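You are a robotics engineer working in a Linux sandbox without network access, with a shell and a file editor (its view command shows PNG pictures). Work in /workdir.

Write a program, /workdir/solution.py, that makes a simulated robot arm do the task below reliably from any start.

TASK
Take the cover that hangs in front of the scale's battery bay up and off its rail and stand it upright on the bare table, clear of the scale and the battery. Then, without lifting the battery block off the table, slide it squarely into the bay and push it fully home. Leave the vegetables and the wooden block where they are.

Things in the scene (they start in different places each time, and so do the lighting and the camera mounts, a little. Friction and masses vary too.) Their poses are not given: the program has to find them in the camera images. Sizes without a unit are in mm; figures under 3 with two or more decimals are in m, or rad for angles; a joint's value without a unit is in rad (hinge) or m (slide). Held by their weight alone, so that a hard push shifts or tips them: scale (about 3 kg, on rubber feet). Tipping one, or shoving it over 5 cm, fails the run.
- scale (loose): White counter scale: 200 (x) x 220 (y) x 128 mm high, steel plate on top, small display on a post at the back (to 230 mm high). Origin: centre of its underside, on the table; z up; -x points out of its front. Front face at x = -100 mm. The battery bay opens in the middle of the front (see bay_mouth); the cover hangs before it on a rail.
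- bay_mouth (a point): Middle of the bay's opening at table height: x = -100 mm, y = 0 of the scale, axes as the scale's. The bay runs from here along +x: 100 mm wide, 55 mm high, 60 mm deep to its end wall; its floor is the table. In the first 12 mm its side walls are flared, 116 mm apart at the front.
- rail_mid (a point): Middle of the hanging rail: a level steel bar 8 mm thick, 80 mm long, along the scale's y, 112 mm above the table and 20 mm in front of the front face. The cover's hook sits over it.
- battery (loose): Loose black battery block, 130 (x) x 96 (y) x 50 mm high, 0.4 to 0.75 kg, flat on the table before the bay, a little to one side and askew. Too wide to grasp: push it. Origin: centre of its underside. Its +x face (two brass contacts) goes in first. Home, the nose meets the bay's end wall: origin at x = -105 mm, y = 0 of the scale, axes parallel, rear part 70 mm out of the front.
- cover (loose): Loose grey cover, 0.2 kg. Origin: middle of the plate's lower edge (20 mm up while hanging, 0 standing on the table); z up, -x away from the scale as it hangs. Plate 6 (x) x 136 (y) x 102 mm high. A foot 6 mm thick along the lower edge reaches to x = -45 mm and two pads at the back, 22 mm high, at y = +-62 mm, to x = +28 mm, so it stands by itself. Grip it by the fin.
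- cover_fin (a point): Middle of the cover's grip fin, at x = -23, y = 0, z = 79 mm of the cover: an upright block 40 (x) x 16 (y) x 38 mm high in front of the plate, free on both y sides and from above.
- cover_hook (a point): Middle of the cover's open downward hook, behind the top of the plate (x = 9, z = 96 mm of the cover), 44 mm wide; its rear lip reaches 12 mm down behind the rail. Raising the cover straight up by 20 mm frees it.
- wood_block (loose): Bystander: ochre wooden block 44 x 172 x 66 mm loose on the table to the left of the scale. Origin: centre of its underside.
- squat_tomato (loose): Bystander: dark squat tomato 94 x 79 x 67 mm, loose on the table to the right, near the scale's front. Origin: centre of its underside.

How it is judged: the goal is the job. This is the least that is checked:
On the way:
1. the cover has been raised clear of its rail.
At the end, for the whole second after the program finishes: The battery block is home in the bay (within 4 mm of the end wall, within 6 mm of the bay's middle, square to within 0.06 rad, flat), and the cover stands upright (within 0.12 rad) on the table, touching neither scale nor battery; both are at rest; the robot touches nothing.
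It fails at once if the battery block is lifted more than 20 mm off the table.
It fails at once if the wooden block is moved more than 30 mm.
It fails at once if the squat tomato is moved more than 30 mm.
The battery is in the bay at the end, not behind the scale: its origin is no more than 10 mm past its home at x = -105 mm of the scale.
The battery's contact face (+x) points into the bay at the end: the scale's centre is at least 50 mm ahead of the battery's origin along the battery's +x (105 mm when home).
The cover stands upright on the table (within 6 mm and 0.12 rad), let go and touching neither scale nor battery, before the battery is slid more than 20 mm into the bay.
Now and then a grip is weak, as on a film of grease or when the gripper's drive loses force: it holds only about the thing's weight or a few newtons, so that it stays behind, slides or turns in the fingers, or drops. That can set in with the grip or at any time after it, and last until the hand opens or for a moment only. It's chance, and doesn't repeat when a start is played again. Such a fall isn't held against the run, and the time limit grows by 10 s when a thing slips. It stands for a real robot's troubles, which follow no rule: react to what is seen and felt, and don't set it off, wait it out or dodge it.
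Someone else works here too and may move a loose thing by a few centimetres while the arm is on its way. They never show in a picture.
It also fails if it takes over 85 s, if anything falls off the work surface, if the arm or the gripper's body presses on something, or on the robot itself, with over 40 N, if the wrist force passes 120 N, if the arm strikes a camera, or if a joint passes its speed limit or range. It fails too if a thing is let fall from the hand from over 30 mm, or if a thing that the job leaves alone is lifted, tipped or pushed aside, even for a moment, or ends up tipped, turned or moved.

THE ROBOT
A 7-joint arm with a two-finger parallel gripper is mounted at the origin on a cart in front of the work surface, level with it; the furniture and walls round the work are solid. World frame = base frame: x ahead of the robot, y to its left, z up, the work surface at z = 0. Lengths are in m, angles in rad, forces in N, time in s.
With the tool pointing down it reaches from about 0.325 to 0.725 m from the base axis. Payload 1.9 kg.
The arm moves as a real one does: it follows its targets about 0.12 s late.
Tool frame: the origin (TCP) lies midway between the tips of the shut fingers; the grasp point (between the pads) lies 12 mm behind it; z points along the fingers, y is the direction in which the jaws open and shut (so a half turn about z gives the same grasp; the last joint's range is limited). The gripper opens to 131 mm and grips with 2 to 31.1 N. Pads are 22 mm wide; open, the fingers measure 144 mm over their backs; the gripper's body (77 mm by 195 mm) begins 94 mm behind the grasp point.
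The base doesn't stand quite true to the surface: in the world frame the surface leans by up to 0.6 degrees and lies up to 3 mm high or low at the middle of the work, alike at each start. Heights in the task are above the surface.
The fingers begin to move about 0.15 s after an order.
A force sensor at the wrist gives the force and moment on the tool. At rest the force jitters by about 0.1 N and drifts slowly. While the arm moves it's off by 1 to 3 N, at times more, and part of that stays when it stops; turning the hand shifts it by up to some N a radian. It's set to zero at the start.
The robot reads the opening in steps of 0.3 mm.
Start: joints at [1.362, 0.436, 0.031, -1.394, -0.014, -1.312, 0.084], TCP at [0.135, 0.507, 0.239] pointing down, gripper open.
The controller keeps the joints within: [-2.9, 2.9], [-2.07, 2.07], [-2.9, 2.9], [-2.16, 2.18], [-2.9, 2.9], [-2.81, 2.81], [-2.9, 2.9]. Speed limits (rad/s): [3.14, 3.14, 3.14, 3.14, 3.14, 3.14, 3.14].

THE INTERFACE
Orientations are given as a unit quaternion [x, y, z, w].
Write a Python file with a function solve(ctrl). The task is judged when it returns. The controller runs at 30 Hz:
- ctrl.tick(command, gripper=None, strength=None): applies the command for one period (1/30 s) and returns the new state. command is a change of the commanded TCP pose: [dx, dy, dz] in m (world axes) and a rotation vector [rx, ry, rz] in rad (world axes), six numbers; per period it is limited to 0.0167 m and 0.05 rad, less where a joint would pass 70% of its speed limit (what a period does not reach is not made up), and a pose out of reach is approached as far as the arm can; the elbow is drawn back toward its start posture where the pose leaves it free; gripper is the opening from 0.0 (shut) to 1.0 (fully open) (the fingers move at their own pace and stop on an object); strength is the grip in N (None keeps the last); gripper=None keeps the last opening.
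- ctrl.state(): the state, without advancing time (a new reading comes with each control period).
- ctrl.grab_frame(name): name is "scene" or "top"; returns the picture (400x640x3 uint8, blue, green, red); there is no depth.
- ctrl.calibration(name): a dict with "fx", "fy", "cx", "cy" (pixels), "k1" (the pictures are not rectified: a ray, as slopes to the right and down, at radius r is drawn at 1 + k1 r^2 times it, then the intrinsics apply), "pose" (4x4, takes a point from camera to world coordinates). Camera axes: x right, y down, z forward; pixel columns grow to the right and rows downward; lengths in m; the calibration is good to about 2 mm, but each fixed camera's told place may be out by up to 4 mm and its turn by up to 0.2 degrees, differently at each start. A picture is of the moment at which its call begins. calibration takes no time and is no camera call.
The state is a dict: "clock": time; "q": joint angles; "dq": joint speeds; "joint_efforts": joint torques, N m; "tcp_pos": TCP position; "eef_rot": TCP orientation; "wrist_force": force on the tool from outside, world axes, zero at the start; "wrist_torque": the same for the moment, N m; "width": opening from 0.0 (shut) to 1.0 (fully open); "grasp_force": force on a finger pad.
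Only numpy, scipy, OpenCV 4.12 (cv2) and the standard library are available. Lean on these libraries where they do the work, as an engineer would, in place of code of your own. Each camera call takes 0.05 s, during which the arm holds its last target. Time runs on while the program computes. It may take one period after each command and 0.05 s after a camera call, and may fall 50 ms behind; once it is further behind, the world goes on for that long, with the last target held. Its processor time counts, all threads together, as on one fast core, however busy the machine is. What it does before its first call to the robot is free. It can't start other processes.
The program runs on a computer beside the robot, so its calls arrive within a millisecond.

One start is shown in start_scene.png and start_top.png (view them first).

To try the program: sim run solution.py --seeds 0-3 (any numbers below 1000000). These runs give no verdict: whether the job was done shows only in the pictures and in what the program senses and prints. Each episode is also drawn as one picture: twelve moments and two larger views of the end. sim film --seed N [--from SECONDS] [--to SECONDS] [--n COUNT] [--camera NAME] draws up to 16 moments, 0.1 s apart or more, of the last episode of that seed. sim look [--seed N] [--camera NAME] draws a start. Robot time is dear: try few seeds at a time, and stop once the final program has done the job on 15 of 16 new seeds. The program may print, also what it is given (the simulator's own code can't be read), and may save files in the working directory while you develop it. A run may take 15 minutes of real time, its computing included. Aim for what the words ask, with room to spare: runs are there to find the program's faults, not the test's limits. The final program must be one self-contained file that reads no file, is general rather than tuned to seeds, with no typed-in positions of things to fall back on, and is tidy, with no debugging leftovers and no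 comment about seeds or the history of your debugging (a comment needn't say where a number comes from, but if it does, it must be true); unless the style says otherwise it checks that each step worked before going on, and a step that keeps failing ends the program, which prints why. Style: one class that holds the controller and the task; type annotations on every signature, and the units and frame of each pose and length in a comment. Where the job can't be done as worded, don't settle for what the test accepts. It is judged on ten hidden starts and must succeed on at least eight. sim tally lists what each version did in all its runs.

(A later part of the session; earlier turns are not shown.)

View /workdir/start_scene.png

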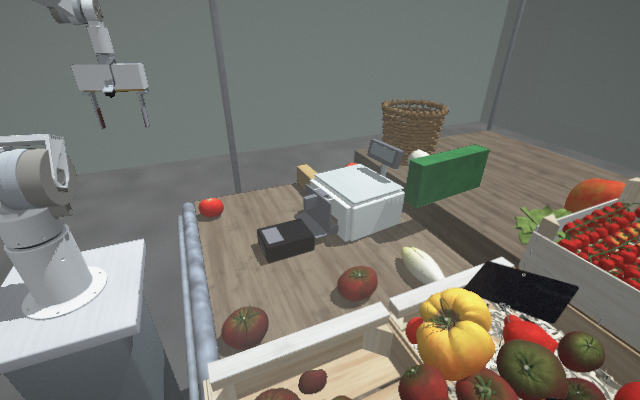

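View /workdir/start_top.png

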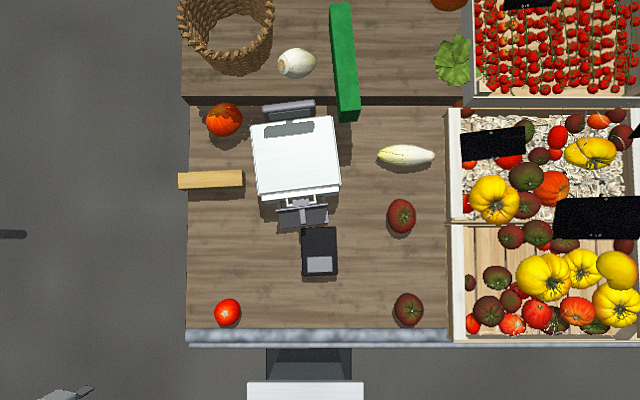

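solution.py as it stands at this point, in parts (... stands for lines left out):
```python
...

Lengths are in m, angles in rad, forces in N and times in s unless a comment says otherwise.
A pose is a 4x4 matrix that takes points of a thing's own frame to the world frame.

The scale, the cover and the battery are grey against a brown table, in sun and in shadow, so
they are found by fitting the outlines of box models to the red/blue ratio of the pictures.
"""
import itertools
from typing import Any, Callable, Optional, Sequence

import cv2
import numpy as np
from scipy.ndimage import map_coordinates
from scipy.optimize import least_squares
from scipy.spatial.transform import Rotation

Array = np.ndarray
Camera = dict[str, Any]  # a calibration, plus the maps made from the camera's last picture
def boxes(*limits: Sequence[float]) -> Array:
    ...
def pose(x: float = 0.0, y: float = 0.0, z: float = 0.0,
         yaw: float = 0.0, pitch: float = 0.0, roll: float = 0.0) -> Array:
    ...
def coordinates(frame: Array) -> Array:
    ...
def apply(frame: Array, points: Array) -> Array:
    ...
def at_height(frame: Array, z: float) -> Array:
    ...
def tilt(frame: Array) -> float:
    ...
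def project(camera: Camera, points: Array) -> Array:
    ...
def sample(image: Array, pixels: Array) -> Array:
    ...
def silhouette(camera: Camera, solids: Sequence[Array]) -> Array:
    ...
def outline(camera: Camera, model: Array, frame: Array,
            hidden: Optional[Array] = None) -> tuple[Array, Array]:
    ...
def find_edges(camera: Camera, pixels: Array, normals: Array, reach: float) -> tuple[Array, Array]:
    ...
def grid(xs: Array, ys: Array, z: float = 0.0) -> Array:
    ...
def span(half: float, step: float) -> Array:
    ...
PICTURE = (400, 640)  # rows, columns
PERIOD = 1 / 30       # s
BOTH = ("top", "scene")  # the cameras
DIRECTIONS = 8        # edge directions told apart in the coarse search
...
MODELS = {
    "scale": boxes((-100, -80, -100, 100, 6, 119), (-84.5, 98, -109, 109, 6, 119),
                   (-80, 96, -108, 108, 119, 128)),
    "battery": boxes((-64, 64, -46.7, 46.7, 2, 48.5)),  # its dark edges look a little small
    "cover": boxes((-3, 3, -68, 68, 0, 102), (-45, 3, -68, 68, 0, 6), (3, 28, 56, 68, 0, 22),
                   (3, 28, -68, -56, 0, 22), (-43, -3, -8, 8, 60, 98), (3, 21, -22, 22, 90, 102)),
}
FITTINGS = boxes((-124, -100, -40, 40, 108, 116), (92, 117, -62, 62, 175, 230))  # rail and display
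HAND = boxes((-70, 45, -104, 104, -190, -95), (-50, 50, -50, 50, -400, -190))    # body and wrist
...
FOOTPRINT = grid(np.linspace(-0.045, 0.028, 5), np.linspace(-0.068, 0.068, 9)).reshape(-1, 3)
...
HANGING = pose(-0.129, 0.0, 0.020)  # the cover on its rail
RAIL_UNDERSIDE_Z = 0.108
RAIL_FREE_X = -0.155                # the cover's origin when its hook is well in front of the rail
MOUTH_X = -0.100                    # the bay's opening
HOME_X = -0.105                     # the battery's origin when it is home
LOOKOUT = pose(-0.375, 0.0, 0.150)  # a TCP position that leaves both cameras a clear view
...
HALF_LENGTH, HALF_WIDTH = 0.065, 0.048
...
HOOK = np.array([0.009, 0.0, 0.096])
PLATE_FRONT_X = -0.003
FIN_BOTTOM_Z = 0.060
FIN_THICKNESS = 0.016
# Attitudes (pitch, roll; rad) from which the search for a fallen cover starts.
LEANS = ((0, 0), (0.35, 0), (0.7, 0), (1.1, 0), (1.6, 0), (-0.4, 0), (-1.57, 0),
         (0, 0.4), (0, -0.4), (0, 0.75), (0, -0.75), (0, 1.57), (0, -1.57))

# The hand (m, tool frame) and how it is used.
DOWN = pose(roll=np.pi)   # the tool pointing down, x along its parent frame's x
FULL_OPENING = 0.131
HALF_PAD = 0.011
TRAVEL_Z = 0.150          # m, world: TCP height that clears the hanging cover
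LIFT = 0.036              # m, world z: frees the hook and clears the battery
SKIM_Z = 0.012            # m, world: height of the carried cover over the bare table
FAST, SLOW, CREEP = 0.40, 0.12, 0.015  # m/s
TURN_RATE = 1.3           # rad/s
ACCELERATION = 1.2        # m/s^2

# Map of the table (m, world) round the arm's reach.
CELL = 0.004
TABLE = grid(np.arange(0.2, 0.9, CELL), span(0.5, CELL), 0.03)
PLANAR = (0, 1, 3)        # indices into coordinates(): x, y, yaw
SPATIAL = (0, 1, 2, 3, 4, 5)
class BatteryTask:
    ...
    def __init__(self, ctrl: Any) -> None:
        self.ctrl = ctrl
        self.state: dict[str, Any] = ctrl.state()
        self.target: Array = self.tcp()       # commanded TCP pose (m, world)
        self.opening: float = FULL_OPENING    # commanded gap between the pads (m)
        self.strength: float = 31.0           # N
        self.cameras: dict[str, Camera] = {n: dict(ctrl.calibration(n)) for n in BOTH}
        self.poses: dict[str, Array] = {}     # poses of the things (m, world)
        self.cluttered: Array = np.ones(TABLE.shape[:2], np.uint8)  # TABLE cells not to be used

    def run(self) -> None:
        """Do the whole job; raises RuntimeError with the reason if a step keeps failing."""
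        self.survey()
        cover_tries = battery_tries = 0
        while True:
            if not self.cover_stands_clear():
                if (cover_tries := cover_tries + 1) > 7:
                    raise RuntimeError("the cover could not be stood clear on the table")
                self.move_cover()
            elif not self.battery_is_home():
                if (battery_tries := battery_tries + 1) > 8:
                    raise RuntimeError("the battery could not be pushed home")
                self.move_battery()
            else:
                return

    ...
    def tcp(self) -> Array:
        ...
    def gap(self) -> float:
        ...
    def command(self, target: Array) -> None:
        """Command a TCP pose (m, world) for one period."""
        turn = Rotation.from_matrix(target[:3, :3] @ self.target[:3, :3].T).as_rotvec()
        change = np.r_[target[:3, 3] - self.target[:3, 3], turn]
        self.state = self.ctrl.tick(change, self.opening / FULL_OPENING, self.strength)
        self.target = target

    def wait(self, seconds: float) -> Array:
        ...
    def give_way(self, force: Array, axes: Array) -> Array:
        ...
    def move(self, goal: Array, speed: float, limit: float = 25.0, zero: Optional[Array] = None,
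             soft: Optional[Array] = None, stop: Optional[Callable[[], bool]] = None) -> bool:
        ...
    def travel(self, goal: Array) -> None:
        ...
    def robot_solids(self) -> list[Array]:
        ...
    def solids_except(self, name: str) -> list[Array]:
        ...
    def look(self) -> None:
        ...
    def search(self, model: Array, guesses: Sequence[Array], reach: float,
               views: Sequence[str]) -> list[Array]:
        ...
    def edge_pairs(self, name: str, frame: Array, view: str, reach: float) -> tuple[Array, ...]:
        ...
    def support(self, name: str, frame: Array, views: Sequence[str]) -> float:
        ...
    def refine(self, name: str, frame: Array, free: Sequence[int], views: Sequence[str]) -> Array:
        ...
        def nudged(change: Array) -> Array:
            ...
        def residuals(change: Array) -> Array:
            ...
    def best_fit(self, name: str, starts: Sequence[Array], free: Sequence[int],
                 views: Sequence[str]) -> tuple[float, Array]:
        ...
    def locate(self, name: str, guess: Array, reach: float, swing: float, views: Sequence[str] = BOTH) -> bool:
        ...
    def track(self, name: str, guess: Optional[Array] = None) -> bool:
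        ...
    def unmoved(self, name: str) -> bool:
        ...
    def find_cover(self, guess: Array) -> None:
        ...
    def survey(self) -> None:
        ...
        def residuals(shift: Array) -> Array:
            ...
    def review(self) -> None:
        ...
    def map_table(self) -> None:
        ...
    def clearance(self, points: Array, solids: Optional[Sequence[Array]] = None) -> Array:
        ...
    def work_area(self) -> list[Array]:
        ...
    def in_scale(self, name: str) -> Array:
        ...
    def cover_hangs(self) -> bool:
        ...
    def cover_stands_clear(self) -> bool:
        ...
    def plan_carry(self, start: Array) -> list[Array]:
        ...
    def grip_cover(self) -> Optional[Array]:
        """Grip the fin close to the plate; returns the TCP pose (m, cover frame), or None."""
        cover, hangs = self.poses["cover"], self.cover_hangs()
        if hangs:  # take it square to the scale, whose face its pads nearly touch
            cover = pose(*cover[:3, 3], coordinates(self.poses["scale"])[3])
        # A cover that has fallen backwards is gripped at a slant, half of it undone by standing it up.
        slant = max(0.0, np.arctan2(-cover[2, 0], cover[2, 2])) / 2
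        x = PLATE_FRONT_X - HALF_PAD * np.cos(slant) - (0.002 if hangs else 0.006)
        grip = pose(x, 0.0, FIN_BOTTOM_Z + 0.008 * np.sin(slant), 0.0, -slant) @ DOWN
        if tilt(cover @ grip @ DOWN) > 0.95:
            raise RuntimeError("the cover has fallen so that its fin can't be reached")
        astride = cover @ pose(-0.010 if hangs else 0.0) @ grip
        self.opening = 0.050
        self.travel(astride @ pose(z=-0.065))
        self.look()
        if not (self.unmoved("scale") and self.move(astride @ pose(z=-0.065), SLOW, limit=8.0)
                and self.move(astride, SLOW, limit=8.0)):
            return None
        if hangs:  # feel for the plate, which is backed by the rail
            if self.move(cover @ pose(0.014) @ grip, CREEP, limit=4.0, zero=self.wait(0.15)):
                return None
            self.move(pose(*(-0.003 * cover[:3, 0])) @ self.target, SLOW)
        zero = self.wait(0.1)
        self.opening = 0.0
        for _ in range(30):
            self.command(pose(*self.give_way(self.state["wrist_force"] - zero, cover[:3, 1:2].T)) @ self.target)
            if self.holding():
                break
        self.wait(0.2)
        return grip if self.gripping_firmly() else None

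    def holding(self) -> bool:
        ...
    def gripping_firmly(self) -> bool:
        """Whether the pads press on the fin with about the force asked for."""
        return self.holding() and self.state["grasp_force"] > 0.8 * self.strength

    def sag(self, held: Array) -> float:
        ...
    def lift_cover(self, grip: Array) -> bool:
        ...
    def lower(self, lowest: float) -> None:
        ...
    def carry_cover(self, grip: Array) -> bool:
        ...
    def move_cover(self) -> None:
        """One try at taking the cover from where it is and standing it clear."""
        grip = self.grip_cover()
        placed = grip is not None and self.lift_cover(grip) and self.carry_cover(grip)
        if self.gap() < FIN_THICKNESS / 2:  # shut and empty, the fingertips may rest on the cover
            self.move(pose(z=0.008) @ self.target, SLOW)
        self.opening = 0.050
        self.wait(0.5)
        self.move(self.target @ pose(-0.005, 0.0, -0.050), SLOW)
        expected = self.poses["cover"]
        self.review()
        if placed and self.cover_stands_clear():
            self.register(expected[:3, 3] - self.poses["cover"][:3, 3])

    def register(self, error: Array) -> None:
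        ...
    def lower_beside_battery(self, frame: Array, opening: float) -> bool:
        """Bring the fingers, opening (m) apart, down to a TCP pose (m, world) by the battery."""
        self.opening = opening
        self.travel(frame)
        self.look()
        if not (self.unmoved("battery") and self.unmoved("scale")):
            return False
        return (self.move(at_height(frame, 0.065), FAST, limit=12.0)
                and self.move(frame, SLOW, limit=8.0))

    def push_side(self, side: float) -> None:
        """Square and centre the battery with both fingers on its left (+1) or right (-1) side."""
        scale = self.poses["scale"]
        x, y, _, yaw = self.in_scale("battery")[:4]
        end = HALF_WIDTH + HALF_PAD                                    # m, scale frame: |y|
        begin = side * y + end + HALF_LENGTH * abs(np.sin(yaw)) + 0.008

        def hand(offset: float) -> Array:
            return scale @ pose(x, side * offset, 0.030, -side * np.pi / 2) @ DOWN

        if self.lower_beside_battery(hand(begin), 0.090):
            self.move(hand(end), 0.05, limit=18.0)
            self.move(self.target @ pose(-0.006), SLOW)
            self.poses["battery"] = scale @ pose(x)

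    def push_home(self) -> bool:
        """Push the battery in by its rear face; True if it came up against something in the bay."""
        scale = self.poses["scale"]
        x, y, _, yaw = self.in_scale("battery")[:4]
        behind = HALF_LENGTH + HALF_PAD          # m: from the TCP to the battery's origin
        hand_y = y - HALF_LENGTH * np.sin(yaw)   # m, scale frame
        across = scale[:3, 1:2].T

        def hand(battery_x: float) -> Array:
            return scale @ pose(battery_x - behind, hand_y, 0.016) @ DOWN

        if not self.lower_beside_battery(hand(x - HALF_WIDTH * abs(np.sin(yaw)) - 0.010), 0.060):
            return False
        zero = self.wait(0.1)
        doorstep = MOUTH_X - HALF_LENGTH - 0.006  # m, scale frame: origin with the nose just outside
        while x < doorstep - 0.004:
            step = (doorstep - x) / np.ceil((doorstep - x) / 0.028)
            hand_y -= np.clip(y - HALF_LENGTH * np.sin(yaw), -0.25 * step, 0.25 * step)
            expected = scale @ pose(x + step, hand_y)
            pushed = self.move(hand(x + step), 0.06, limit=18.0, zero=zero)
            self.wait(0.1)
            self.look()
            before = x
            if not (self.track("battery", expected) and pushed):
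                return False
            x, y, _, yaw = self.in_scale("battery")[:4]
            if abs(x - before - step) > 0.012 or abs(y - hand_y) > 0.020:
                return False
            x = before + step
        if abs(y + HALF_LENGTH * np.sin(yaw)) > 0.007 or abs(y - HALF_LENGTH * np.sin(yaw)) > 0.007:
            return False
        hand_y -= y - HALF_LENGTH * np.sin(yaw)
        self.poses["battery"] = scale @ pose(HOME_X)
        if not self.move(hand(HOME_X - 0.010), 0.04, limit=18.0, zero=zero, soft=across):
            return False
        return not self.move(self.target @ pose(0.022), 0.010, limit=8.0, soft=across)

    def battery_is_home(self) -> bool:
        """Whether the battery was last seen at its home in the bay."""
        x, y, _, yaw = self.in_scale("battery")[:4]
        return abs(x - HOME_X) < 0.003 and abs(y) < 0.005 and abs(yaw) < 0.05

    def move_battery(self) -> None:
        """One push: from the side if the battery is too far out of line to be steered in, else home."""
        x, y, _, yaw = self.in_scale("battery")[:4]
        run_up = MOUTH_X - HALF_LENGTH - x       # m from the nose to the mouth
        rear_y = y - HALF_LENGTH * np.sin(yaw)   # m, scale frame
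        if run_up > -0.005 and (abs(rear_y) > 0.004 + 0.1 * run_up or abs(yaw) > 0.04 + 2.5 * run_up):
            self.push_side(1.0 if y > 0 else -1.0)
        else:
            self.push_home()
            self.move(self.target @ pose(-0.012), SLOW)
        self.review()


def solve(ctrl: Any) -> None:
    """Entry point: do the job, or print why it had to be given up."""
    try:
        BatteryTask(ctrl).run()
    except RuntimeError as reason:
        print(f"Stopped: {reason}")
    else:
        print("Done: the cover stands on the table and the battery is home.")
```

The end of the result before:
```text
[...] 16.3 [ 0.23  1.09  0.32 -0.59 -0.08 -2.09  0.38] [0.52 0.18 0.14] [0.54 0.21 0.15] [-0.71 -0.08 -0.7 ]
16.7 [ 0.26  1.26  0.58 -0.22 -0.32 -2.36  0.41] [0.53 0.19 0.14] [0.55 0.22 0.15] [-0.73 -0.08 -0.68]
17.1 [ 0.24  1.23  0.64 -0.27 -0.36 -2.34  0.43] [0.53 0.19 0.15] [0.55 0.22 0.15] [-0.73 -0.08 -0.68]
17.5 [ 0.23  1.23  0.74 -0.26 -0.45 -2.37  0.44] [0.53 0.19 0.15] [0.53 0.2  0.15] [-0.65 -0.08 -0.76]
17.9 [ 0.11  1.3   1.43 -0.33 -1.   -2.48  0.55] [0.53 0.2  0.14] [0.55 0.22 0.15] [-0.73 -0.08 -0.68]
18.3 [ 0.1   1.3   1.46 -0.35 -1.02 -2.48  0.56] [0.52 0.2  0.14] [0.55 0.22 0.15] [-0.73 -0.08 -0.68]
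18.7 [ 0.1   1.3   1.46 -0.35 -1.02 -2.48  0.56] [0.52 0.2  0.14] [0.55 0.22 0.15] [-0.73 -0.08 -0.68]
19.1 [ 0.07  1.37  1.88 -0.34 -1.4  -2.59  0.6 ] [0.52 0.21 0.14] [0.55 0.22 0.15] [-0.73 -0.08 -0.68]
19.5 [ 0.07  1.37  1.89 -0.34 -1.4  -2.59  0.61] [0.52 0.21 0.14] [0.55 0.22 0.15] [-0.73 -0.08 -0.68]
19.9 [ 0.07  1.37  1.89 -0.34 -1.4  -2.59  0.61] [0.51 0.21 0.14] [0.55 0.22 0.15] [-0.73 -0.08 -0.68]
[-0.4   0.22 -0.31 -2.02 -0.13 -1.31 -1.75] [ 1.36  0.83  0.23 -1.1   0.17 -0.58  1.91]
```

```bash
cd /workdir; python3 - <<'E'
s=open("solution.py").read()
def rep(a,b):
    global s
    assert s.count(a)==1,a
    s=s.replace(a,b)
rep("import itertools\n","import itertools\nfrom collections import deque\n")
rep('''        self.strength: float = 31.0           # N
''','''        self.pad_forces: deque[float] = deque(maxlen=4)  # N, the latest readings
''')
rep('''self.opening / FULL_OPENING, self.strength)
''','''self.opening / FULL_OPENING, STRENGTH)
        self.pad_forces.append(self.state["grasp_force"])
''')
rep('self.state["grasp_force"] > 0.8 * self.strength','max(self.pad_forces) > 0.8 * STRENGTH')
rep("HALF_PAD = 0.011\n","HALF_PAD = 0.011\nSTRENGTH = 31.0           # N\n")
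rep('''        # A cover that has fallen backwards is gripped at a slant, half of it undone by standing it up.
''','''        if tilt(cover) > 1.0:
            raise RuntimeError("the cover has fallen over; the arm can't turn it upright by its fin")
        # A cover that leans backwards is gripped at a slant, so the hand leans only half as much.
''')
rep('''        if tilt(cover @ grip @ DOWN) > 0.95:
            raise RuntimeError("the cover has fallen so that its fin can't be reached")
''','')
a=s.index("    def push_home(")
s=s[:a]+'''    def push_home(self) -> bool:
        """Steer the battery into the bay by its rear face; True if it was felt to reach a stop."""
        scale = self.poses["scale"]
        x, y, _, yaw = self.in_scale("battery")[:4]
        behind = HALF_LENGTH + HALF_PAD           # m from the TCP to the battery's origin
        doorstep = MOUTH_X - HALF_LENGTH - 0.006  # m, scale frame: origin with the nose just outside
        rear_y = y - HALF_LENGTH * np.sin(yaw)    # m, scale frame: middle of the rear face
        hand_y = rear_y                           # m, scale frame

        def hand(battery_x: float) -> Array:
            """TCP pose (m, world) that brings the battery's origin to battery_x (m, scale frame)."""
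            return scale @ pose(battery_x - behind, hand_y, 0.016) @ DOWN

        if not self.lower_beside_battery(hand(x - HALF_WIDTH * abs(np.sin(yaw)) - 0.010), 0.060):
            return False
        zero = self.wait(0.1)
        # Two fingertips square the battery, and their friction lets it be pushed slightly crabwise.
        while x < doorstep - 0.004:
            step = (doorstep - x) / np.ceil((doorstep - x) / 0.028)
            x += step
            hand_y -= np.clip(rear_y, -0.25 * step, 0.25 * step)
            pushed = self.move(hand(x), 0.06, limit=18.0, zero=zero)
            self.wait(0.1)
            self.look()
            if not (self.track("battery", scale @ pose(x, hand_y)) and pushed):
                return False
            seen_x, y, _, yaw = self.in_scale("battery")[:4]
            rear_y = y - HALF_LENGTH * np.sin(yaw)
            if abs(seen_x - x) > 0.012 or abs(rear_y - hand_y) > 0.015:
                return False
        if abs(y) + HALF_LENGTH * abs(np.sin(yaw)) > 0.007:  # the flare would not catch the nose
            return False
        hand_y -= rear_y
        across = scale[:3, 1:2].T
        seated = (self.move(hand(HOME_X - 0.010), 0.04, limit=18.0, zero=zero, soft=across)
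                  and not self.move(self.target @ pose(0.022), 0.010, limit=8.0, soft=across))
        self.poses["battery"] = at_height(self.tcp() @ DOWN @ pose(behind), 0.0)
        return seated

    def battery_is_home(self) -> bool:
        """Whether the battery was both felt and seen to be at its home in the bay."""
        x, y, _, yaw = self.in_scale("battery")[:4]
        return self.seated and abs(x - HOME_X) < 0.004 and abs(y) < 0.005 and abs(yaw) < 0.05

    def move_battery(self) -> None:
        """One push: home, or from the side if the battery is too far out of line to be steered in."""
        x, y, _, yaw = self.in_scale("battery")[:4]
        run_up = MOUTH_X - HALF_LENGTH - x      # m from the nose to the mouth
        rear_y = y - HALF_LENGTH * np.sin(yaw)  # m, scale frame
        steerable = (abs(rear_y) < 0.003 + 0.11 * run_up and abs(yaw) < 0.03 + 2.5 * run_up)
        if steerable or run_up < -0.005:
            self.seated = self.push_home()
            self.move(self.target @ pose(-0.012), SLOW)
        else:
            self.push_side(1.0 if y > 0 else -1.0)
        self.review()


def solve(ctrl: Any) -> None:
    """Entry point: do the job and print the outcome, or why it had to be given up."""
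    task = BatteryTask(ctrl)
    try:
        task.run()
    except RuntimeError as reason:
        print(f"Stopped: {reason}.")
        return
    x, y, _, yaw = task.in_scale("battery")[:4]
    print(f"Done: the cover stands clear and the battery is seated, seen {1000 * (HOME_X - x):.1f} mm short, "
          f"{1000 * y:.1f} mm aside and {yaw:.3f} rad askew.")
'''
s=s.replace("steerable = (abs(rear_y) < 0.003 + 0.11 * run_up and abs(yaw) < 0.03 + 2.5 * run_up)","steerable = abs(rear_y) < 0.003 + 0.11 * run_up and abs(yaw) < 0.03 + 2.5 * run_up")
rep('''  # TABLE cells not to be used
''','''  # TABLE cells not to be used
        self.seated: bool = False             # whether the last push home ended at a stop
''')
rep('''        def hand(offset: float) -> Array:
''','''        def hand(offset: float) -> Array:
            """TCP pose (m, world) at an offset (m) from the bay's axis, facing that axis."""
''')
rep('''        if placed and self.cover_stands_clear():
            self.register(expected[:3, 3] - self.poses["cover"][:3, 3])
''','''        if not self.cover_stands_clear():
            print("The cover is not in place yet: it slipped, or something was not where it had been seen.")
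        elif placed:
            self.register(expected[:3, 3] - self.poses["cover"][:3, 3])
''')
rep('''        if not (self.unmoved("battery") and self.unmoved("scale")):
''','''        if not (self.unmoved("battery") and self.unmoved("scale")):
            print("The battery or the scale has been moved; looking again.")
''')
open("solution.py","w").write(s)
E
awk 'length>110{print FILENAME":"FNR": "length}' solution.py; sed -n '118,640p' solution.py
```

```text
solution.py:388: 111
solution.py:390: 111
solution.py:539: 114
solution.py:575: 112
    count = round(half / step)
    return np.arange(-count, count + 1) * step


PICTURE = (400, 640)  # rows, columns
PERIOD = 1 / 30       # s
BOTH = ("top", "scene")  # the cameras
DIRECTIONS = 8        # edge directions told apart in the coarse search

# Shapes, in mm in each thing's own frame (the hand: in the tool frame).
MODELS = {
    "scale": boxes((-100, -80, -100, 100, 6, 119), (-84.5, 98, -109, 109, 6, 119),
                   (-80, 96, -108, 108, 119, 128)),
    "battery": boxes((-64, 64, -46.7, 46.7, 2, 48.5)),  # its dark edges look a little small
    "cover": boxes((-3, 3, -68, 68, 0, 102), (-45, 3, -68, 68, 0, 6), (3, 28, 56, 68, 0, 22),
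                   (3, 28, -68, -56, 0, 22), (-43, -3, -8, 8, 60, 98), (3, 21, -22, 22, 90, 102)),
}
FITTINGS = boxes((-124, -100, -40, 40, 108, 116), (92, 117, -62, 62, 175, 230))  # rail and display
HAND = boxes((-70, 45, -104, 104, -190, -95), (-50, 50, -50, 50, -400, -190))    # body and wrist
# Points (m, cover frame) that fill the cover's footprint.
FOOTPRINT = grid(np.linspace(-0.045, 0.028, 5), np.linspace(-0.068, 0.068, 9)).reshape(-1, 3)

# m, scale frame
HANGING = pose(-0.129, 0.0, 0.020)  # the cover on its rail
RAIL_UNDERSIDE_Z = 0.108
RAIL_FREE_X = -0.155                # the cover's origin when its hook is well in front of the rail
MOUTH_X = -0.100                    # the bay's opening
HOME_X = -0.105                     # the battery's origin when it is home
LOOKOUT = pose(-0.375, 0.0, 0.150)  # a TCP position that leaves both cameras a clear view

# m, battery frame
HALF_LENGTH, HALF_WIDTH = 0.065, 0.048

# m, cover frame
HOOK = np.array([0.009, 0.0, 0.096])
PLATE_FRONT_X = -0.003
FIN_BOTTOM_Z = 0.060
FIN_THICKNESS = 0.016
# Attitudes (pitch, roll; rad) from which the search for a fallen cover starts.
LEANS = ((0, 0), (0.35, 0), (0.7, 0), (1.1, 0), (1.6, 0), (-0.4, 0), (-1.57, 0),
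         (0, 0.4), (0, -0.4), (0, 0.75), (0, -0.75), (0, 1.57), (0, -1.57))

# The hand (m, tool frame) and how it is used.
DOWN = pose(roll=np.pi)   # the tool pointing down, x along its parent frame's x
FULL_OPENING = 0.131
HALF_PAD = 0.011
STRENGTH = 31.0           # N
TRAVEL_Z = 0.150          # m, world: TCP height that clears the hanging cover
LIFT = 0.036              # m, world z: frees the hook and clears the battery
SKIM_Z = 0.012            # m, world: height of the carried cover over the bare table
FAST, SLOW, CREEP = 0.40, 0.12, 0.015  # m/s
TURN_RATE = 1.3           # rad/s
ACCELERATION = 1.2        # m/s^2

# Map of the table (m, world) round the arm's reach.
CELL = 0.004
TABLE = grid(np.arange(0.2, 0.9, CELL), span(0.5, CELL), 0.03)

PLANAR = (0, 1, 3)        # indices into coordinates(): x, y, yaw
SPATIAL = (0, 1, 2, 3, 4, 5)


class BatteryTask:
    """The controller, what is known of the scene, and the steps of the job."""

    def __init__(self, ctrl: Any) -> None:
        self.ctrl = ctrl
        self.state: dict[str, Any] = ctrl.state()
        self.target: Array = self.tcp()       # commanded TCP pose (m, world)
        self.opening: float = FULL_OPENING    # commanded gap between the pads (m)
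        self.pad_forces: deque[float] = deque(maxlen=4)  # N, the latest readings
        self.cameras: dict[str, Camera] = {n: dict(ctrl.calibration(n)) for n in BOTH}
        self.poses: dict[str, Array] = {}     # poses of the things (m, world)
        self.cluttered: Array = np.ones(TABLE.shape[:2], np.uint8)  # TABLE cells not to be used
        self.seated: bool = False             # whether the last push home ended at a stop

    def run(self) -> None:
        """Do the whole job; raises RuntimeError with the reason if a step keeps failing."""
        self.survey()
        cover_tries = battery_tries = 0
        while True:
            if not self.cover_stands_clear():
                if (cover_tries := cover_tries + 1) > 7:
                    raise RuntimeError("the cover could not be stood clear on the table")
                self.move_cover()
            elif not self.battery_is_home():
                if (battery_tries := battery_tries + 1) > 8:
                    raise RuntimeError("the battery could not be pushed home")
                self.move_battery()
            else:
                return

    # ------------------------------------------------------------------ moving

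    def tcp(self) -> Array:
        """Measured TCP pose (m, world)."""
        frame = pose(*self.state["tcp_pos"])
        frame[:3, :3] = Rotation.from_quat(self.state["eef_rot"]).as_matrix()
        return frame

    def gap(self) -> float:
        """Measured gap between the pads (m)."""
        return self.state["width"] * FULL_OPENING

    def command(self, target: Array) -> None:
        """Command a TCP pose (m, world) for one period."""
        turn = Rotation.from_matrix(target[:3, :3] @ self.target[:3, :3].T).as_rotvec()
        change = np.r_[target[:3, 3] - self.target[:3, 3], turn]
        self.state = self.ctrl.tick(change, self.opening / FULL_OPENING, STRENGTH)
        self.pad_forces.append(self.state["grasp_force"])
        self.target = target

    def wait(self, seconds: float) -> Array:
        """Hold still; returns the wrist force (N, world) over the last few periods."""
        forces = []
        for _ in range(max(1, round(seconds / PERIOD))):
            self.command(self.target)
            forces.append(self.state["wrist_force"])
        return np.mean(forces[-3:], axis=0)

    def give_way(self, force: Array, axes: Array) -> Array:
        """One period's retreat (m, world) from a force (N, world) along unit axes (world)."""
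        load = axes @ force
        return np.clip(1e-4 * (load - np.clip(load, -3, 3)), -5e-4, 5e-4) @ axes

    def move(self, goal: Array, speed: float, limit: float = 25.0, zero: Optional[Array] = None,
             soft: Optional[Array] = None, stop: Optional[Callable[[], bool]] = None) -> bool:
        """Move the TCP straight to a goal pose (m, world) at up to speed (m/s).

        Gives way along the soft axes (world). Halts and returns False if the wrist force
        departs from zero (N, world; by default its value now) by limit (N), or if stop() holds.
        """
        start = self.target
        zero = np.array(self.state["wrist_force"]) if zero is None else zero
        shift = goal[:3, 3] - start[:3, 3]
        turn = Rotation.from_matrix(goal[:3, :3] @ start[:3, :3].T).as_rotvec()
        length = max(np.linalg.norm(shift), np.linalg.norm(turn) * FAST / TURN_RATE, 1e-6)
        speed = min(speed, np.sqrt(length * ACCELERATION))
        cruise, ramp = np.ceil(length / speed / PERIOD), np.ceil(speed / ACCELERATION / PERIOD)
        progress = np.cumsum(np.convolve(np.ones(int(cruise)), np.ones(int(ramp))))
        yielded = np.zeros(3)
        for share in np.r_[progress / progress[-1], np.ones(4)]:
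            target = pose(*(start[:3, 3] + share * shift + yielded))
            target[:3, :3] = Rotation.from_rotvec(share * turn).as_matrix() @ start[:3, :3]
            self.command(target)
            force = self.state["wrist_force"] - zero
            if np.linalg.norm(force) > limit or (stop is not None and stop()):
                lag = self.state["tcp_pos"] - self.target[:3, 3]
                for _ in range(2):
                    self.command(pose(*(lag / 2)) @ self.target)
                return False
            if soft is not None:
                yielded += self.give_way(force, soft)
        return True

    def travel(self, goal: Array) -> None:
        """Go to a TCP pose (m, world) over the top of everything and come to rest there."""
        height = max(TRAVEL_Z, goal[2, 3])
        if self.target[2, 3] < TRAVEL_Z - 0.005:
            self.move(at_height(self.target, TRAVEL_Z), FAST)
        for _ in range(3):
            if not self.move(at_height(goal, height), FAST):
                raise RuntimeError("the arm met something on its way")
            for _ in range(5):
                self.wait(0.17)
                error = coordinates(np.linalg.inv(self.target) @ self.tcp())
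                if np.linalg.norm(error[:3]) < 0.003 and np.linalg.norm(error[3:]) < 0.015:
                    return
            self.target = self.tcp()  # the controller doesn't make up what its limits cut off
        raise RuntimeError(f"the arm can't reach {np.round(goal[:3, 3], 3)}")

    # ------------------------------------------------------------------ seeing

    def robot_solids(self) -> list[Array]:
        """Convex solids (m, world) that enclose the fingers, the hand and the forearm."""
        tcp, inner = self.tcp(), 500 * self.gap()
        fingers = boxes((-13, 13, inner - 2, inner + 12, -100, 2),
                        (-13, 13, -inner - 12, -inner + 2, -100, 2))
        x, y, z = 1000 * tcp[:3, 3]
        forearm = boxes((0, np.hypot(x, y) + 50, -65, 115, z + 270, z + 430))
        return [*apply(tcp, fingers), *apply(tcp, HAND), *apply(pose(yaw=np.arctan2(y, x)), forearm)]

    def solids_except(self, name: str) -> list[Array]:
        """Boxes (m, world) of all located things but one."""
        solids = [box for other, frame in self.poses.items() if other != name
                  for box in apply(frame, MODELS[other])]
        if name != "scale" and "scale" in self.poses:
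            solids.extend(apply(self.poses["scale"], FITTINGS))
        return solids

    def look(self) -> None:
        """Take a picture with each camera and make the maps that the fits work on."""
        for name, camera in self.cameras.items():
            colour = cv2.log(self.ctrl.grab_frame(name).astype(np.float32) + 8)
            warmth = cv2.GaussianBlur(colour[..., 2] - colour[..., 0], (0, 0), 0.6)
            if "table_warmth" not in camera:
                seen = sample(warmth, project(camera, TABLE[::4, ::4]))
                camera["table_warmth"] = np.median(seen[seen > 0.15])
            camera["colour"] = colour
            camera["wood"] = np.clip((warmth / camera["table_warmth"] - 0.2) / 0.55, 0, 1)
            camera["robot"] = silhouette(camera, self.robot_solids())
            slopes = [cv2.Sobel(camera["wood"], cv2.CV_32F, *d, scale=0.25) for d in ((1, 0), (0, 1))]
            size, angle = cv2.cartToPolar(*slopes)
            edge = (size > 0.4) & (camera["robot"] == 0)
            sector = angle * (DIRECTIONS / (2 * np.pi))
            camera["edges"] = np.stack([
                cv2.GaussianBlur(cv2.dilate(
                    (edge & (np.abs(np.abs(sector - k) - DIRECTIONS / 2) > DIRECTIONS / 2 - 0.8))
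                    .astype(np.uint8) * 255, np.ones((2, 2))), (0, 0), 1.0)
                for k in range(DIRECTIONS)])

    def search(self, model: Array, guesses: Sequence[Array], reach: float,
               views: Sequence[str]) -> list[Array]:
        """Slide each guessed pose (m, world) by up to reach (m) in x and y; best matches first."""
        shifts = grid(*[span(reach, max(0.004, reach / 40))] * 2).reshape(-1, 3)
        matches = []
        for guess in guesses:
            score = np.zeros(len(shifts))
            centre = apply(guess, model.mean((0, 1)))
            for view in views:
                camera = self.cameras[view]
                points, normals = (a[::2] for a in outline(camera, model, guess))
                sector = np.round(np.arctan2(normals[:, 1], normals[:, 0]) * DIRECTIONS / (2 * np.pi))
                strides = np.array([1, PICTURE[1]])
                first = (np.round(project(camera, apply(guess, points))) @ strides
                         + sector % DIRECTIONS * np.prod(PICTURE)).astype(np.int32)
                moves = np.round(project(camera, centre + shifts) - project(camera, centre)) @ strides
                score += camera["edges"].take(first[:, None] + moves.astype(np.int32), mode="clip").sum(0)
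            matches.append((score.max(), pose(*shifts[score.argmax()]) @ guess))
        return [frame for _, frame in sorted(matches, key=lambda match: -match[0])]

    def edge_pairs(self, name: str, frame: Array, view: str, reach: float) -> tuple[Array, ...]:
        """A thing's visible outline points (m, own frame), normals, edge pixels and found flags."""
        camera = self.cameras[view]
        hidden = camera["robot"] | silhouette(camera, self.solids_except(name))
        points, normals = outline(camera, MODELS[name], frame, hidden)
        return points, normals, *find_edges(camera, project(camera, apply(frame, points)), normals, reach)

    def support(self, name: str, frame: Array, views: Sequence[str]) -> float:
        """Share of a thing's visible outline that the pictures confirm at a pose (m, world)."""
        found = np.concatenate([self.edge_pairs(name, frame, view, 0.5)[3] for view in views])
        return found.sum() / max(len(found), 20)

    def refine(self, name: str, frame: Array, free: Sequence[int], views: Sequence[str]) -> Array:
        """Fit the free coordinates of a thing's pose (m, world) to the edges near its outline."""
        basis = np.eye(6)[list(free)]

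        def nudged(change: Array) -> Array:
            step = change @ basis
            return pose(*(frame[:3, 3] + step[:3])) @ pose(0, 0, 0, *step[3:]) @ pose(*-frame[:3, 3]) @ frame

        def residuals(change: Array) -> Array:
            trial = nudged(change)
            misses = [((project(self.cameras[view], apply(trial, points)) - pixels) * normals).sum(1)[found]
                      for view, (points, normals, pixels, found) in zip(views, pairs)]
            return np.concatenate([*misses, change * (basis @ [50, 50, 50, 3, 3, 3])])

        for reach in (4.0, 2.0, 1.5):
            pairs = [self.edge_pairs(name, frame, view, reach) for view in views]
            frame = nudged(least_squares(residuals, np.zeros(len(free)), loss="soft_l1",
                                         f_scale=reach / 4, x_scale="jac", ftol=1e-3, max_nfev=8).x)
        return frame

    def best_fit(self, name: str, starts: Sequence[Array], free: Sequence[int],
                 views: Sequence[str]) -> tuple[float, Array]:
        """Refine each start pose (m, world); returns the best support and its pose (m, world)."""
        fits = [self.refine(name, start, free, views) for start in starts]
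        supports = [self.support(name, fit, views) for fit in fits]
        return max(supports), fits[int(np.argmax(supports))]

    def locate(self, name: str, guess: Array, reach: float, swing: float, views: Sequence[str] = BOTH) -> bool:
        """Find a level thing within reach (m) and swing (rad) of a guessed pose (m, world)."""
        matches = self.search(MODELS[name], [guess @ pose(yaw=yaw) for yaw in span(swing, 0.08)], reach, views)
        support, frame = self.best_fit(name, [guess, *matches[:2]], PLANAR, views)
        if support > 0.5:
            self.poses[name] = frame
        return support > 0.5

    def track(self, name: str, guess: Optional[Array] = None) -> bool:
        """Update a level thing's pose from a guess (m, world), searching if it has been moved."""
        guess = self.poses[name] if guess is None else guess
        support, frame = self.best_fit(name, [guess], PLANAR, BOTH)
        if support < 0.8:
            return self.locate(name, guess, 0.07, 0.48)
        self.poses[name] = frame
        return True

    def unmoved(self, name: str) -> bool:
        """Whether a thing is still where it was last seen, as far as the cameras can tell."""
        before = self.poses[name]
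        matches = self.search(MODELS[name], [before @ pose(yaw=yaw) for yaw in span(0.2, 0.1)], 0.06, BOTH)
        support, now = self.best_fit(name, matches[:1], PLANAR, BOTH)
        distance = np.linalg.norm(now[:3, 3] - before[:3, 3])
        return distance < 0.004 or support < self.support(name, before, BOTH) + 0.1

    def find_cover(self, guess: Array) -> None:
        """Find the cover, however it hangs, stands or lies, near a guessed pose (m, world)."""
        model = MODELS["cover"]
        x, y, _, yaw = coordinates(guess)[:4]
        starts = (self.search(model, [pose(x, y, 0.0, yaw)], 0.04, BOTH)
                  + self.search(model, [self.poses["scale"] @ HANGING], 0.012, BOTH))
        support, frame = self.best_fit("cover", starts, PLANAR, BOTH)
        if support < 0.85:
            attitudes = [pose(x, y, 0.0, yaw + turn, *lean) for turn in span(0.8, 0.2) for lean in LEANS]
            resting = [pose(z=-apply(each, model)[..., 2].min()) @ each for each in attitudes]
            fallen = self.best_fit("cover", self.search(model, resting, 0.12, BOTH)[:8], SPATIAL, BOTH)
            if fallen[0] > support + 0.03:
                support, frame = fallen
        if support < 0.55:
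            raise RuntimeError("lost sight of the cover")
        self.poses["cover"] = frame

    def survey(self) -> None:
        """Find the things from above, then shift the scene camera to agree with that."""
        top = self.cameras["top"]["pose"]
        middle = top[:3, 3] - top[:3, 2] * top[2, 3] / top[2, 2]  # m, world: the view's centre
        covered = np.vstack([MODELS["scale"], FITTINGS, apply(HANGING, MODELS["cover"])])
        for _ in range(3):
            self.look()
            self.poses = {}
            guess = self.search(covered, [pose(*middle, yaw) for yaw in span(0.48, 0.08)], 0.24, ["top"])[0]
            if (self.locate("scale", guess, 0.008, 0.0, ["top"])
                    and self.locate("cover", self.poses["scale"] @ HANGING, 0.02, 0.0, ["top"])
                    and self.locate("battery", self.poses["scale"] @ pose(-0.26), 0.10, 0.56, ["top"])):
                break
        else:
            raise RuntimeError("can't find the scale, the cover and the battery")
        for name, frame in self.poses.items():
            self.poses[name] = self.refine(name, frame, PLANAR, ["top"])

        scene = self.cameras["scene"]

        def residuals(shift: Array) -> Array:
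            misses = [((project(scene, apply(frame, points) - shift) - pixels) * normals).sum(1)[found]
                      for frame, (points, normals, pixels, found) in zip(self.poses.values(), pairs)]
            return np.concatenate([*misses, 100 * shift])

        for reach in (6.0, 3.0, 1.5):
            pairs = [self.edge_pairs(name, frame, "scene", reach) for name, frame in self.poses.items()]
            shift = least_squares(residuals, np.zeros(3), loss="soft_l1", f_scale=reach / 4, ftol=1e-3).x
            scene["pose"] = pose(*shift) @ scene["pose"]
        self.map_table()

    def review(self) -> None:
        """Move the arm out of the cameras' way and find all three things again."""
        self.travel(self.poses["scale"] @ LOOKOUT @ DOWN)
        cover = self.poses.pop("cover")
        for _ in range(3):
            self.look()
            if self.track("scale") and self.track("battery"):
                break
        else:
            raise RuntimeError("lost sight of the scale or the battery")
        self.find_cover(cover)
        self.map_table()

    def map_table(self) -> None:
        """Mark, wherever the top camera can tell, what is neither bare table nor part of the job."""
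        camera = self.cameras["top"]
        pixels = project(camera, TABLE).astype(np.float32)
        colour = cv2.remap(cv2.GaussianBlur(camera["colour"], (0, 0), 1.0), pixels, None, cv2.INTER_LINEAR)
        hue = colour[..., 2:] - colour[..., :2]
        wood = np.median(hue[np.abs(hue[..., 0] - camera["table_warmth"]) < 0.05], axis=0)
        odd = (np.abs(hue - wood) > [0.16, 0.08]).any(-1)
        odd &= sample(cv2.dilate(silhouette(camera, self.solids_except("")), np.ones((7, 7))), pixels) == 0
        odd = cv2.morphologyEx(odd.astype(np.uint8), cv2.MORPH_OPEN, np.ones((3, 3)))
        visible = sample(camera["robot"], pixels) == 0
        self.cluttered[visible] = odd[visible]

    # ------------------------------------------------------------------ the cover

    def clearance(self, points: Array, solids: Optional[Sequence[Array]] = None) -> Array:
        """Level distance (m) of world points (m) from some solids, by default from the clutter."""
        taken = self.cluttered if solids is None else np.zeros_like(self.cluttered)
        for solid in solids or ():
            cells = np.round((solid - TABLE[0, 0])[:, 1::-1] / CELL).astype(np.int32)
            cv2.fillConvexPoly(taken, cv2.convexHull(cells), 1)
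        distance = cv2.distanceTransform(1 - taken, cv2.DIST_L2, 5) * CELL
        return sample(distance, (points - TABLE[0, 0])[..., 1::-1] / CELL)

    def work_area(self) -> list[Array]:
        """Solids (m, world) that the cover must stand clear of: the scale and the battery's lane."""
        scale = self.poses["scale"]
        lane = np.vstack([apply(self.poses["battery"], MODELS["battery"][0]),
                          *apply(scale, boxes((-400, -100, -58, 58, 0, 50)))])
        return [lane, *apply(scale, MODELS["scale"])]

    def in_scale(self, name: str) -> Array:
        """A thing's x, y, z (m), yaw, pitch, roll (rad) in the scale's frame."""
        return coordinates(np.linalg.inv(self.poses["scale"]) @ self.poses[name])

    def cover_hangs(self) -> bool:
        """Whether the cover was last seen on its rail."""
        offset = self.in_scale("cover") - coordinates(HANGING)
        return bool(np.all(np.abs(offset) < [0.008, 0.025, 0.008, 0.12, 0.12, 0.12]))

    def cover_stands_clear(self) -> bool:
        """Whether the cover stands upright on the table, out of the battery's way."""
        cover = self.poses["cover"]
        return (tilt(cover) < 0.10 and cover[2, 3] < 0.010
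                and self.clearance(apply(cover, FOOTPRINT), self.work_area()).min() > 0.035)

    def plan_carry(self, start: Array) -> list[Array]:
        """Poses (m, world) that take the cover from start (m, world) to stand on a free place.

        The route keeps to the gap between scale and battery as far as the clutter allows and
        comes down as soon as it can, so that a cover that slips has bare table beneath it.
        """
        facing = pose(yaw=coordinates(self.poses["scale"])[3])
        footprint, origin = apply(facing, FOOTPRINT), start[:3, 3]
        spots = TABLE[::2, ::2].reshape(-1, 3) * [1, 1, 0]
        radius = np.linalg.norm(spots, axis=1)
        spots = spots[(radius > 0.42) & (radius < 0.68)]
        room = np.minimum(self.clearance(spots[:, None] + footprint).min(1),
                          self.clearance(spots[:, None] + footprint, self.work_area()).min(1) - 0.035)
        merit = np.minimum(room, 0.045) - 0.05 * np.linalg.norm(spots - origin, axis=1)
        routes = []
        for side, sideways in itertools.product((1, -1), (0.0, 0.03, 0.06, 0.09, 0.12)):
            index = np.argmax(merit - (side * (spots - self.poses["scale"][:3, 3]) @ facing[:3, 1] < 0))
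            via = origin + apply(facing, np.array([-0.003, side * sideways, 0.0]))
            path = np.linspace(via, [*spots[index, :2], via[2]], 25)
            margin = self.clearance(np.vstack([np.linspace(origin, via, 5)[2:], path])[:, None] + footprint).min()
            near = self.clearance(path[:, None] + footprint, self.solids_except("cover")).min(1) < 0.008
            past = path[np.flatnonzero(near).max(initial=0)]
            cost = (0.3 * np.linalg.norm(past - via) + 0.1 * sideways
                    - merit[index] - 4 * min(margin, 0.025))
            if room[index] > 0.008 and margin > 0.008:
                routes.append((cost, (via, past, spots[index] + [0, 0, SKIM_Z])))
        if not routes:
            raise RuntimeError("there is no way to a free place for the cover")
        return [pose(*point) @ facing for point in min(routes, key=lambda route: route[0])[1]]

    def grip_cover(self) -> Optional[Array]:
        """Grip the fin close to the plate; returns the TCP pose (m, cover frame), or None."""
        cover, hangs = self.poses["cover"], self.cover_hangs()
        if hangs:  # take it square to the scale, whose face its pads nearly touch
            cover = pose(*cover[:3, 3], coordinates(self.poses["scale"])[3])
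        if tilt(cover) > 1.0:
            raise RuntimeError("the cover has fallen over; the arm can't turn it upright by its fin")
        # A cover that leans backwards is gripped at a slant, so the hand leans only half as much.
        slant = max(0.0, np.arctan2(-cover[2, 0], cover[2, 2])) / 2
        x = PLATE_FRONT_X - HALF_PAD * np.cos(slant) - (0.002 if hangs else 0.006)
        grip = pose(x, 0.0, FIN_BOTTOM_Z + 0.008 * np.sin(slant), 0.0, -slant) @ DOWN
        astride = cover @ pose(-0.010 if hangs else 0.0) @ grip
        self.opening = 0.050
        self.travel(astride @ pose(z=-0.065))
        self.look()
        if not (self.unmoved("scale") and self.move(astride @ pose(z=-0.065), SLOW, limit=8.0)
                and self.move(astride, SLOW, limit=8.0)):
            return None
        if hangs:  # feel for the plate, which is backed by the rail
            if self.move(cover @ pose(0.014) @ grip, CREEP, limit=4.0, zero=self.wait(0.15)):
                return None
            self.move(pose(*(-0.003 * cover[:3, 0])) @ self.target, SLOW)
        zero = self.wait(0.1)
        self.opening = 0.0
        for _ in range(30):
            self.command(pose(*self.give_way(self.state["wrist_force"] - zero, cover[:3, 1:2].T)) @ self.target)
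            if self.holding():
                break
        self.wait(0.2)
        return grip if self.gripping_firmly() else None

    def holding(self) -> bool:
        """Whether the fin is between the pads."""
        return abs(self.gap() - FIN_THICKNESS) < 0.004

    def gripping_firmly(self) -> bool:
        """Whether the pads press on the fin with about the force asked for."""
        return self.holding() and max(self.pad_forces) > 0.8 * STRENGTH

    def sag(self, held: Array) -> float:
        """How far (m) the cover is seen below the pose (m, world) at which the hand should hold it."""
        drops = np.arange(-0.008, 0.046, 0.002)
        seen = [self.support("cover", pose(z=-drop) @ held, ["scene"]) for drop in drops]
        return drops[np.argmax(np.convolve(seen, [1, 2, 1], "same"))]

    def lift_cover(self, grip: Array) -> bool:
        """Raise the gripped cover (grip: TCP pose, m, cover frame), upright; put it back if it slips."""
        scale, route = self.poses["scale"], [self.target]
        height = HANGING[2, 3] + LIFT + grip[2, 3]  # m, world: of the TCP
        if self.cover_hangs():
            route.append(at_height(self.target, height))
        else:
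            x, y, _ = apply(np.linalg.inv(scale), self.target[:3, 3])
            back = scale[:3, 0] * (max(0.0, x - grip[0, 3] - RAIL_FREE_X) if abs(y) < 0.19 else 0.0)
            raised = self.target[:3, 3] * [1, 1, 0] + [0, 0, height]
            if apply(self.poses["cover"], HOOK)[2] < RAIL_UNDERSIDE_Z:
                route.append(pose(*([0, 0, 0.003] - back)) @ self.target)
            route.append(at_height(route[-1], height))
            route.append(pose(*(raised - back), coordinates(scale)[3]) @ pose(*-grip[:3, 3]) @ grip)
        if all(self.move(frame, SLOW, limit=15.0, soft=np.eye(3)[:2], stop=lambda: not self.gripping_firmly())
               for frame in route[1:]):
            self.wait(0.1)
            self.look()
            held = self.tcp() @ np.linalg.inv(grip)
            if self.gripping_firmly() and self.sag(held) < 0.010:
                self.poses["cover"] = held
                return True
        self.lower(route[0][2, 3] if self.cover_hangs() else grip[2, 3] - 0.008)
        return False

    def lower(self, lowest: float) -> None:
        """Lower the TCP until the cover in hand rests, at most to the height lowest (m, world)."""
        if self.holding():
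            self.move(at_height(self.target, lowest), 2 * CREEP, limit=5.0, zero=self.wait(0.15))

    def carry_cover(self, grip: Array) -> bool:
        """Stand the lifted cover (grip: TCP pose, m, cover frame) on a free place; True if it got there."""
        self.track("battery")
        self.map_table()
        arrived = all(self.move(frame @ grip, speed, limit=12.0, stop=lambda: not self.holding())
                      for frame, speed in zip(self.plan_carry(self.poses["cover"]), (0.2, 0.2, 0.15)))
        self.lower(grip[2, 3] - 0.008)
        self.poses["cover"] = at_height(self.tcp() @ np.linalg.inv(grip), 0.0)
        return arrived and self.holding()

    def move_cover(self) -> None:
        """One try at taking the cover from where it is and standing it clear."""
        grip = self.grip_cover()
        placed = grip is not None and self.lift_cover(grip) and self.carry_cover(grip)
        if self.gap() < FIN_THICKNESS / 2:  # shut and empty, the fingertips may rest on the cover
            self.move(pose(z=0.008) @ self.target, SLOW)
```

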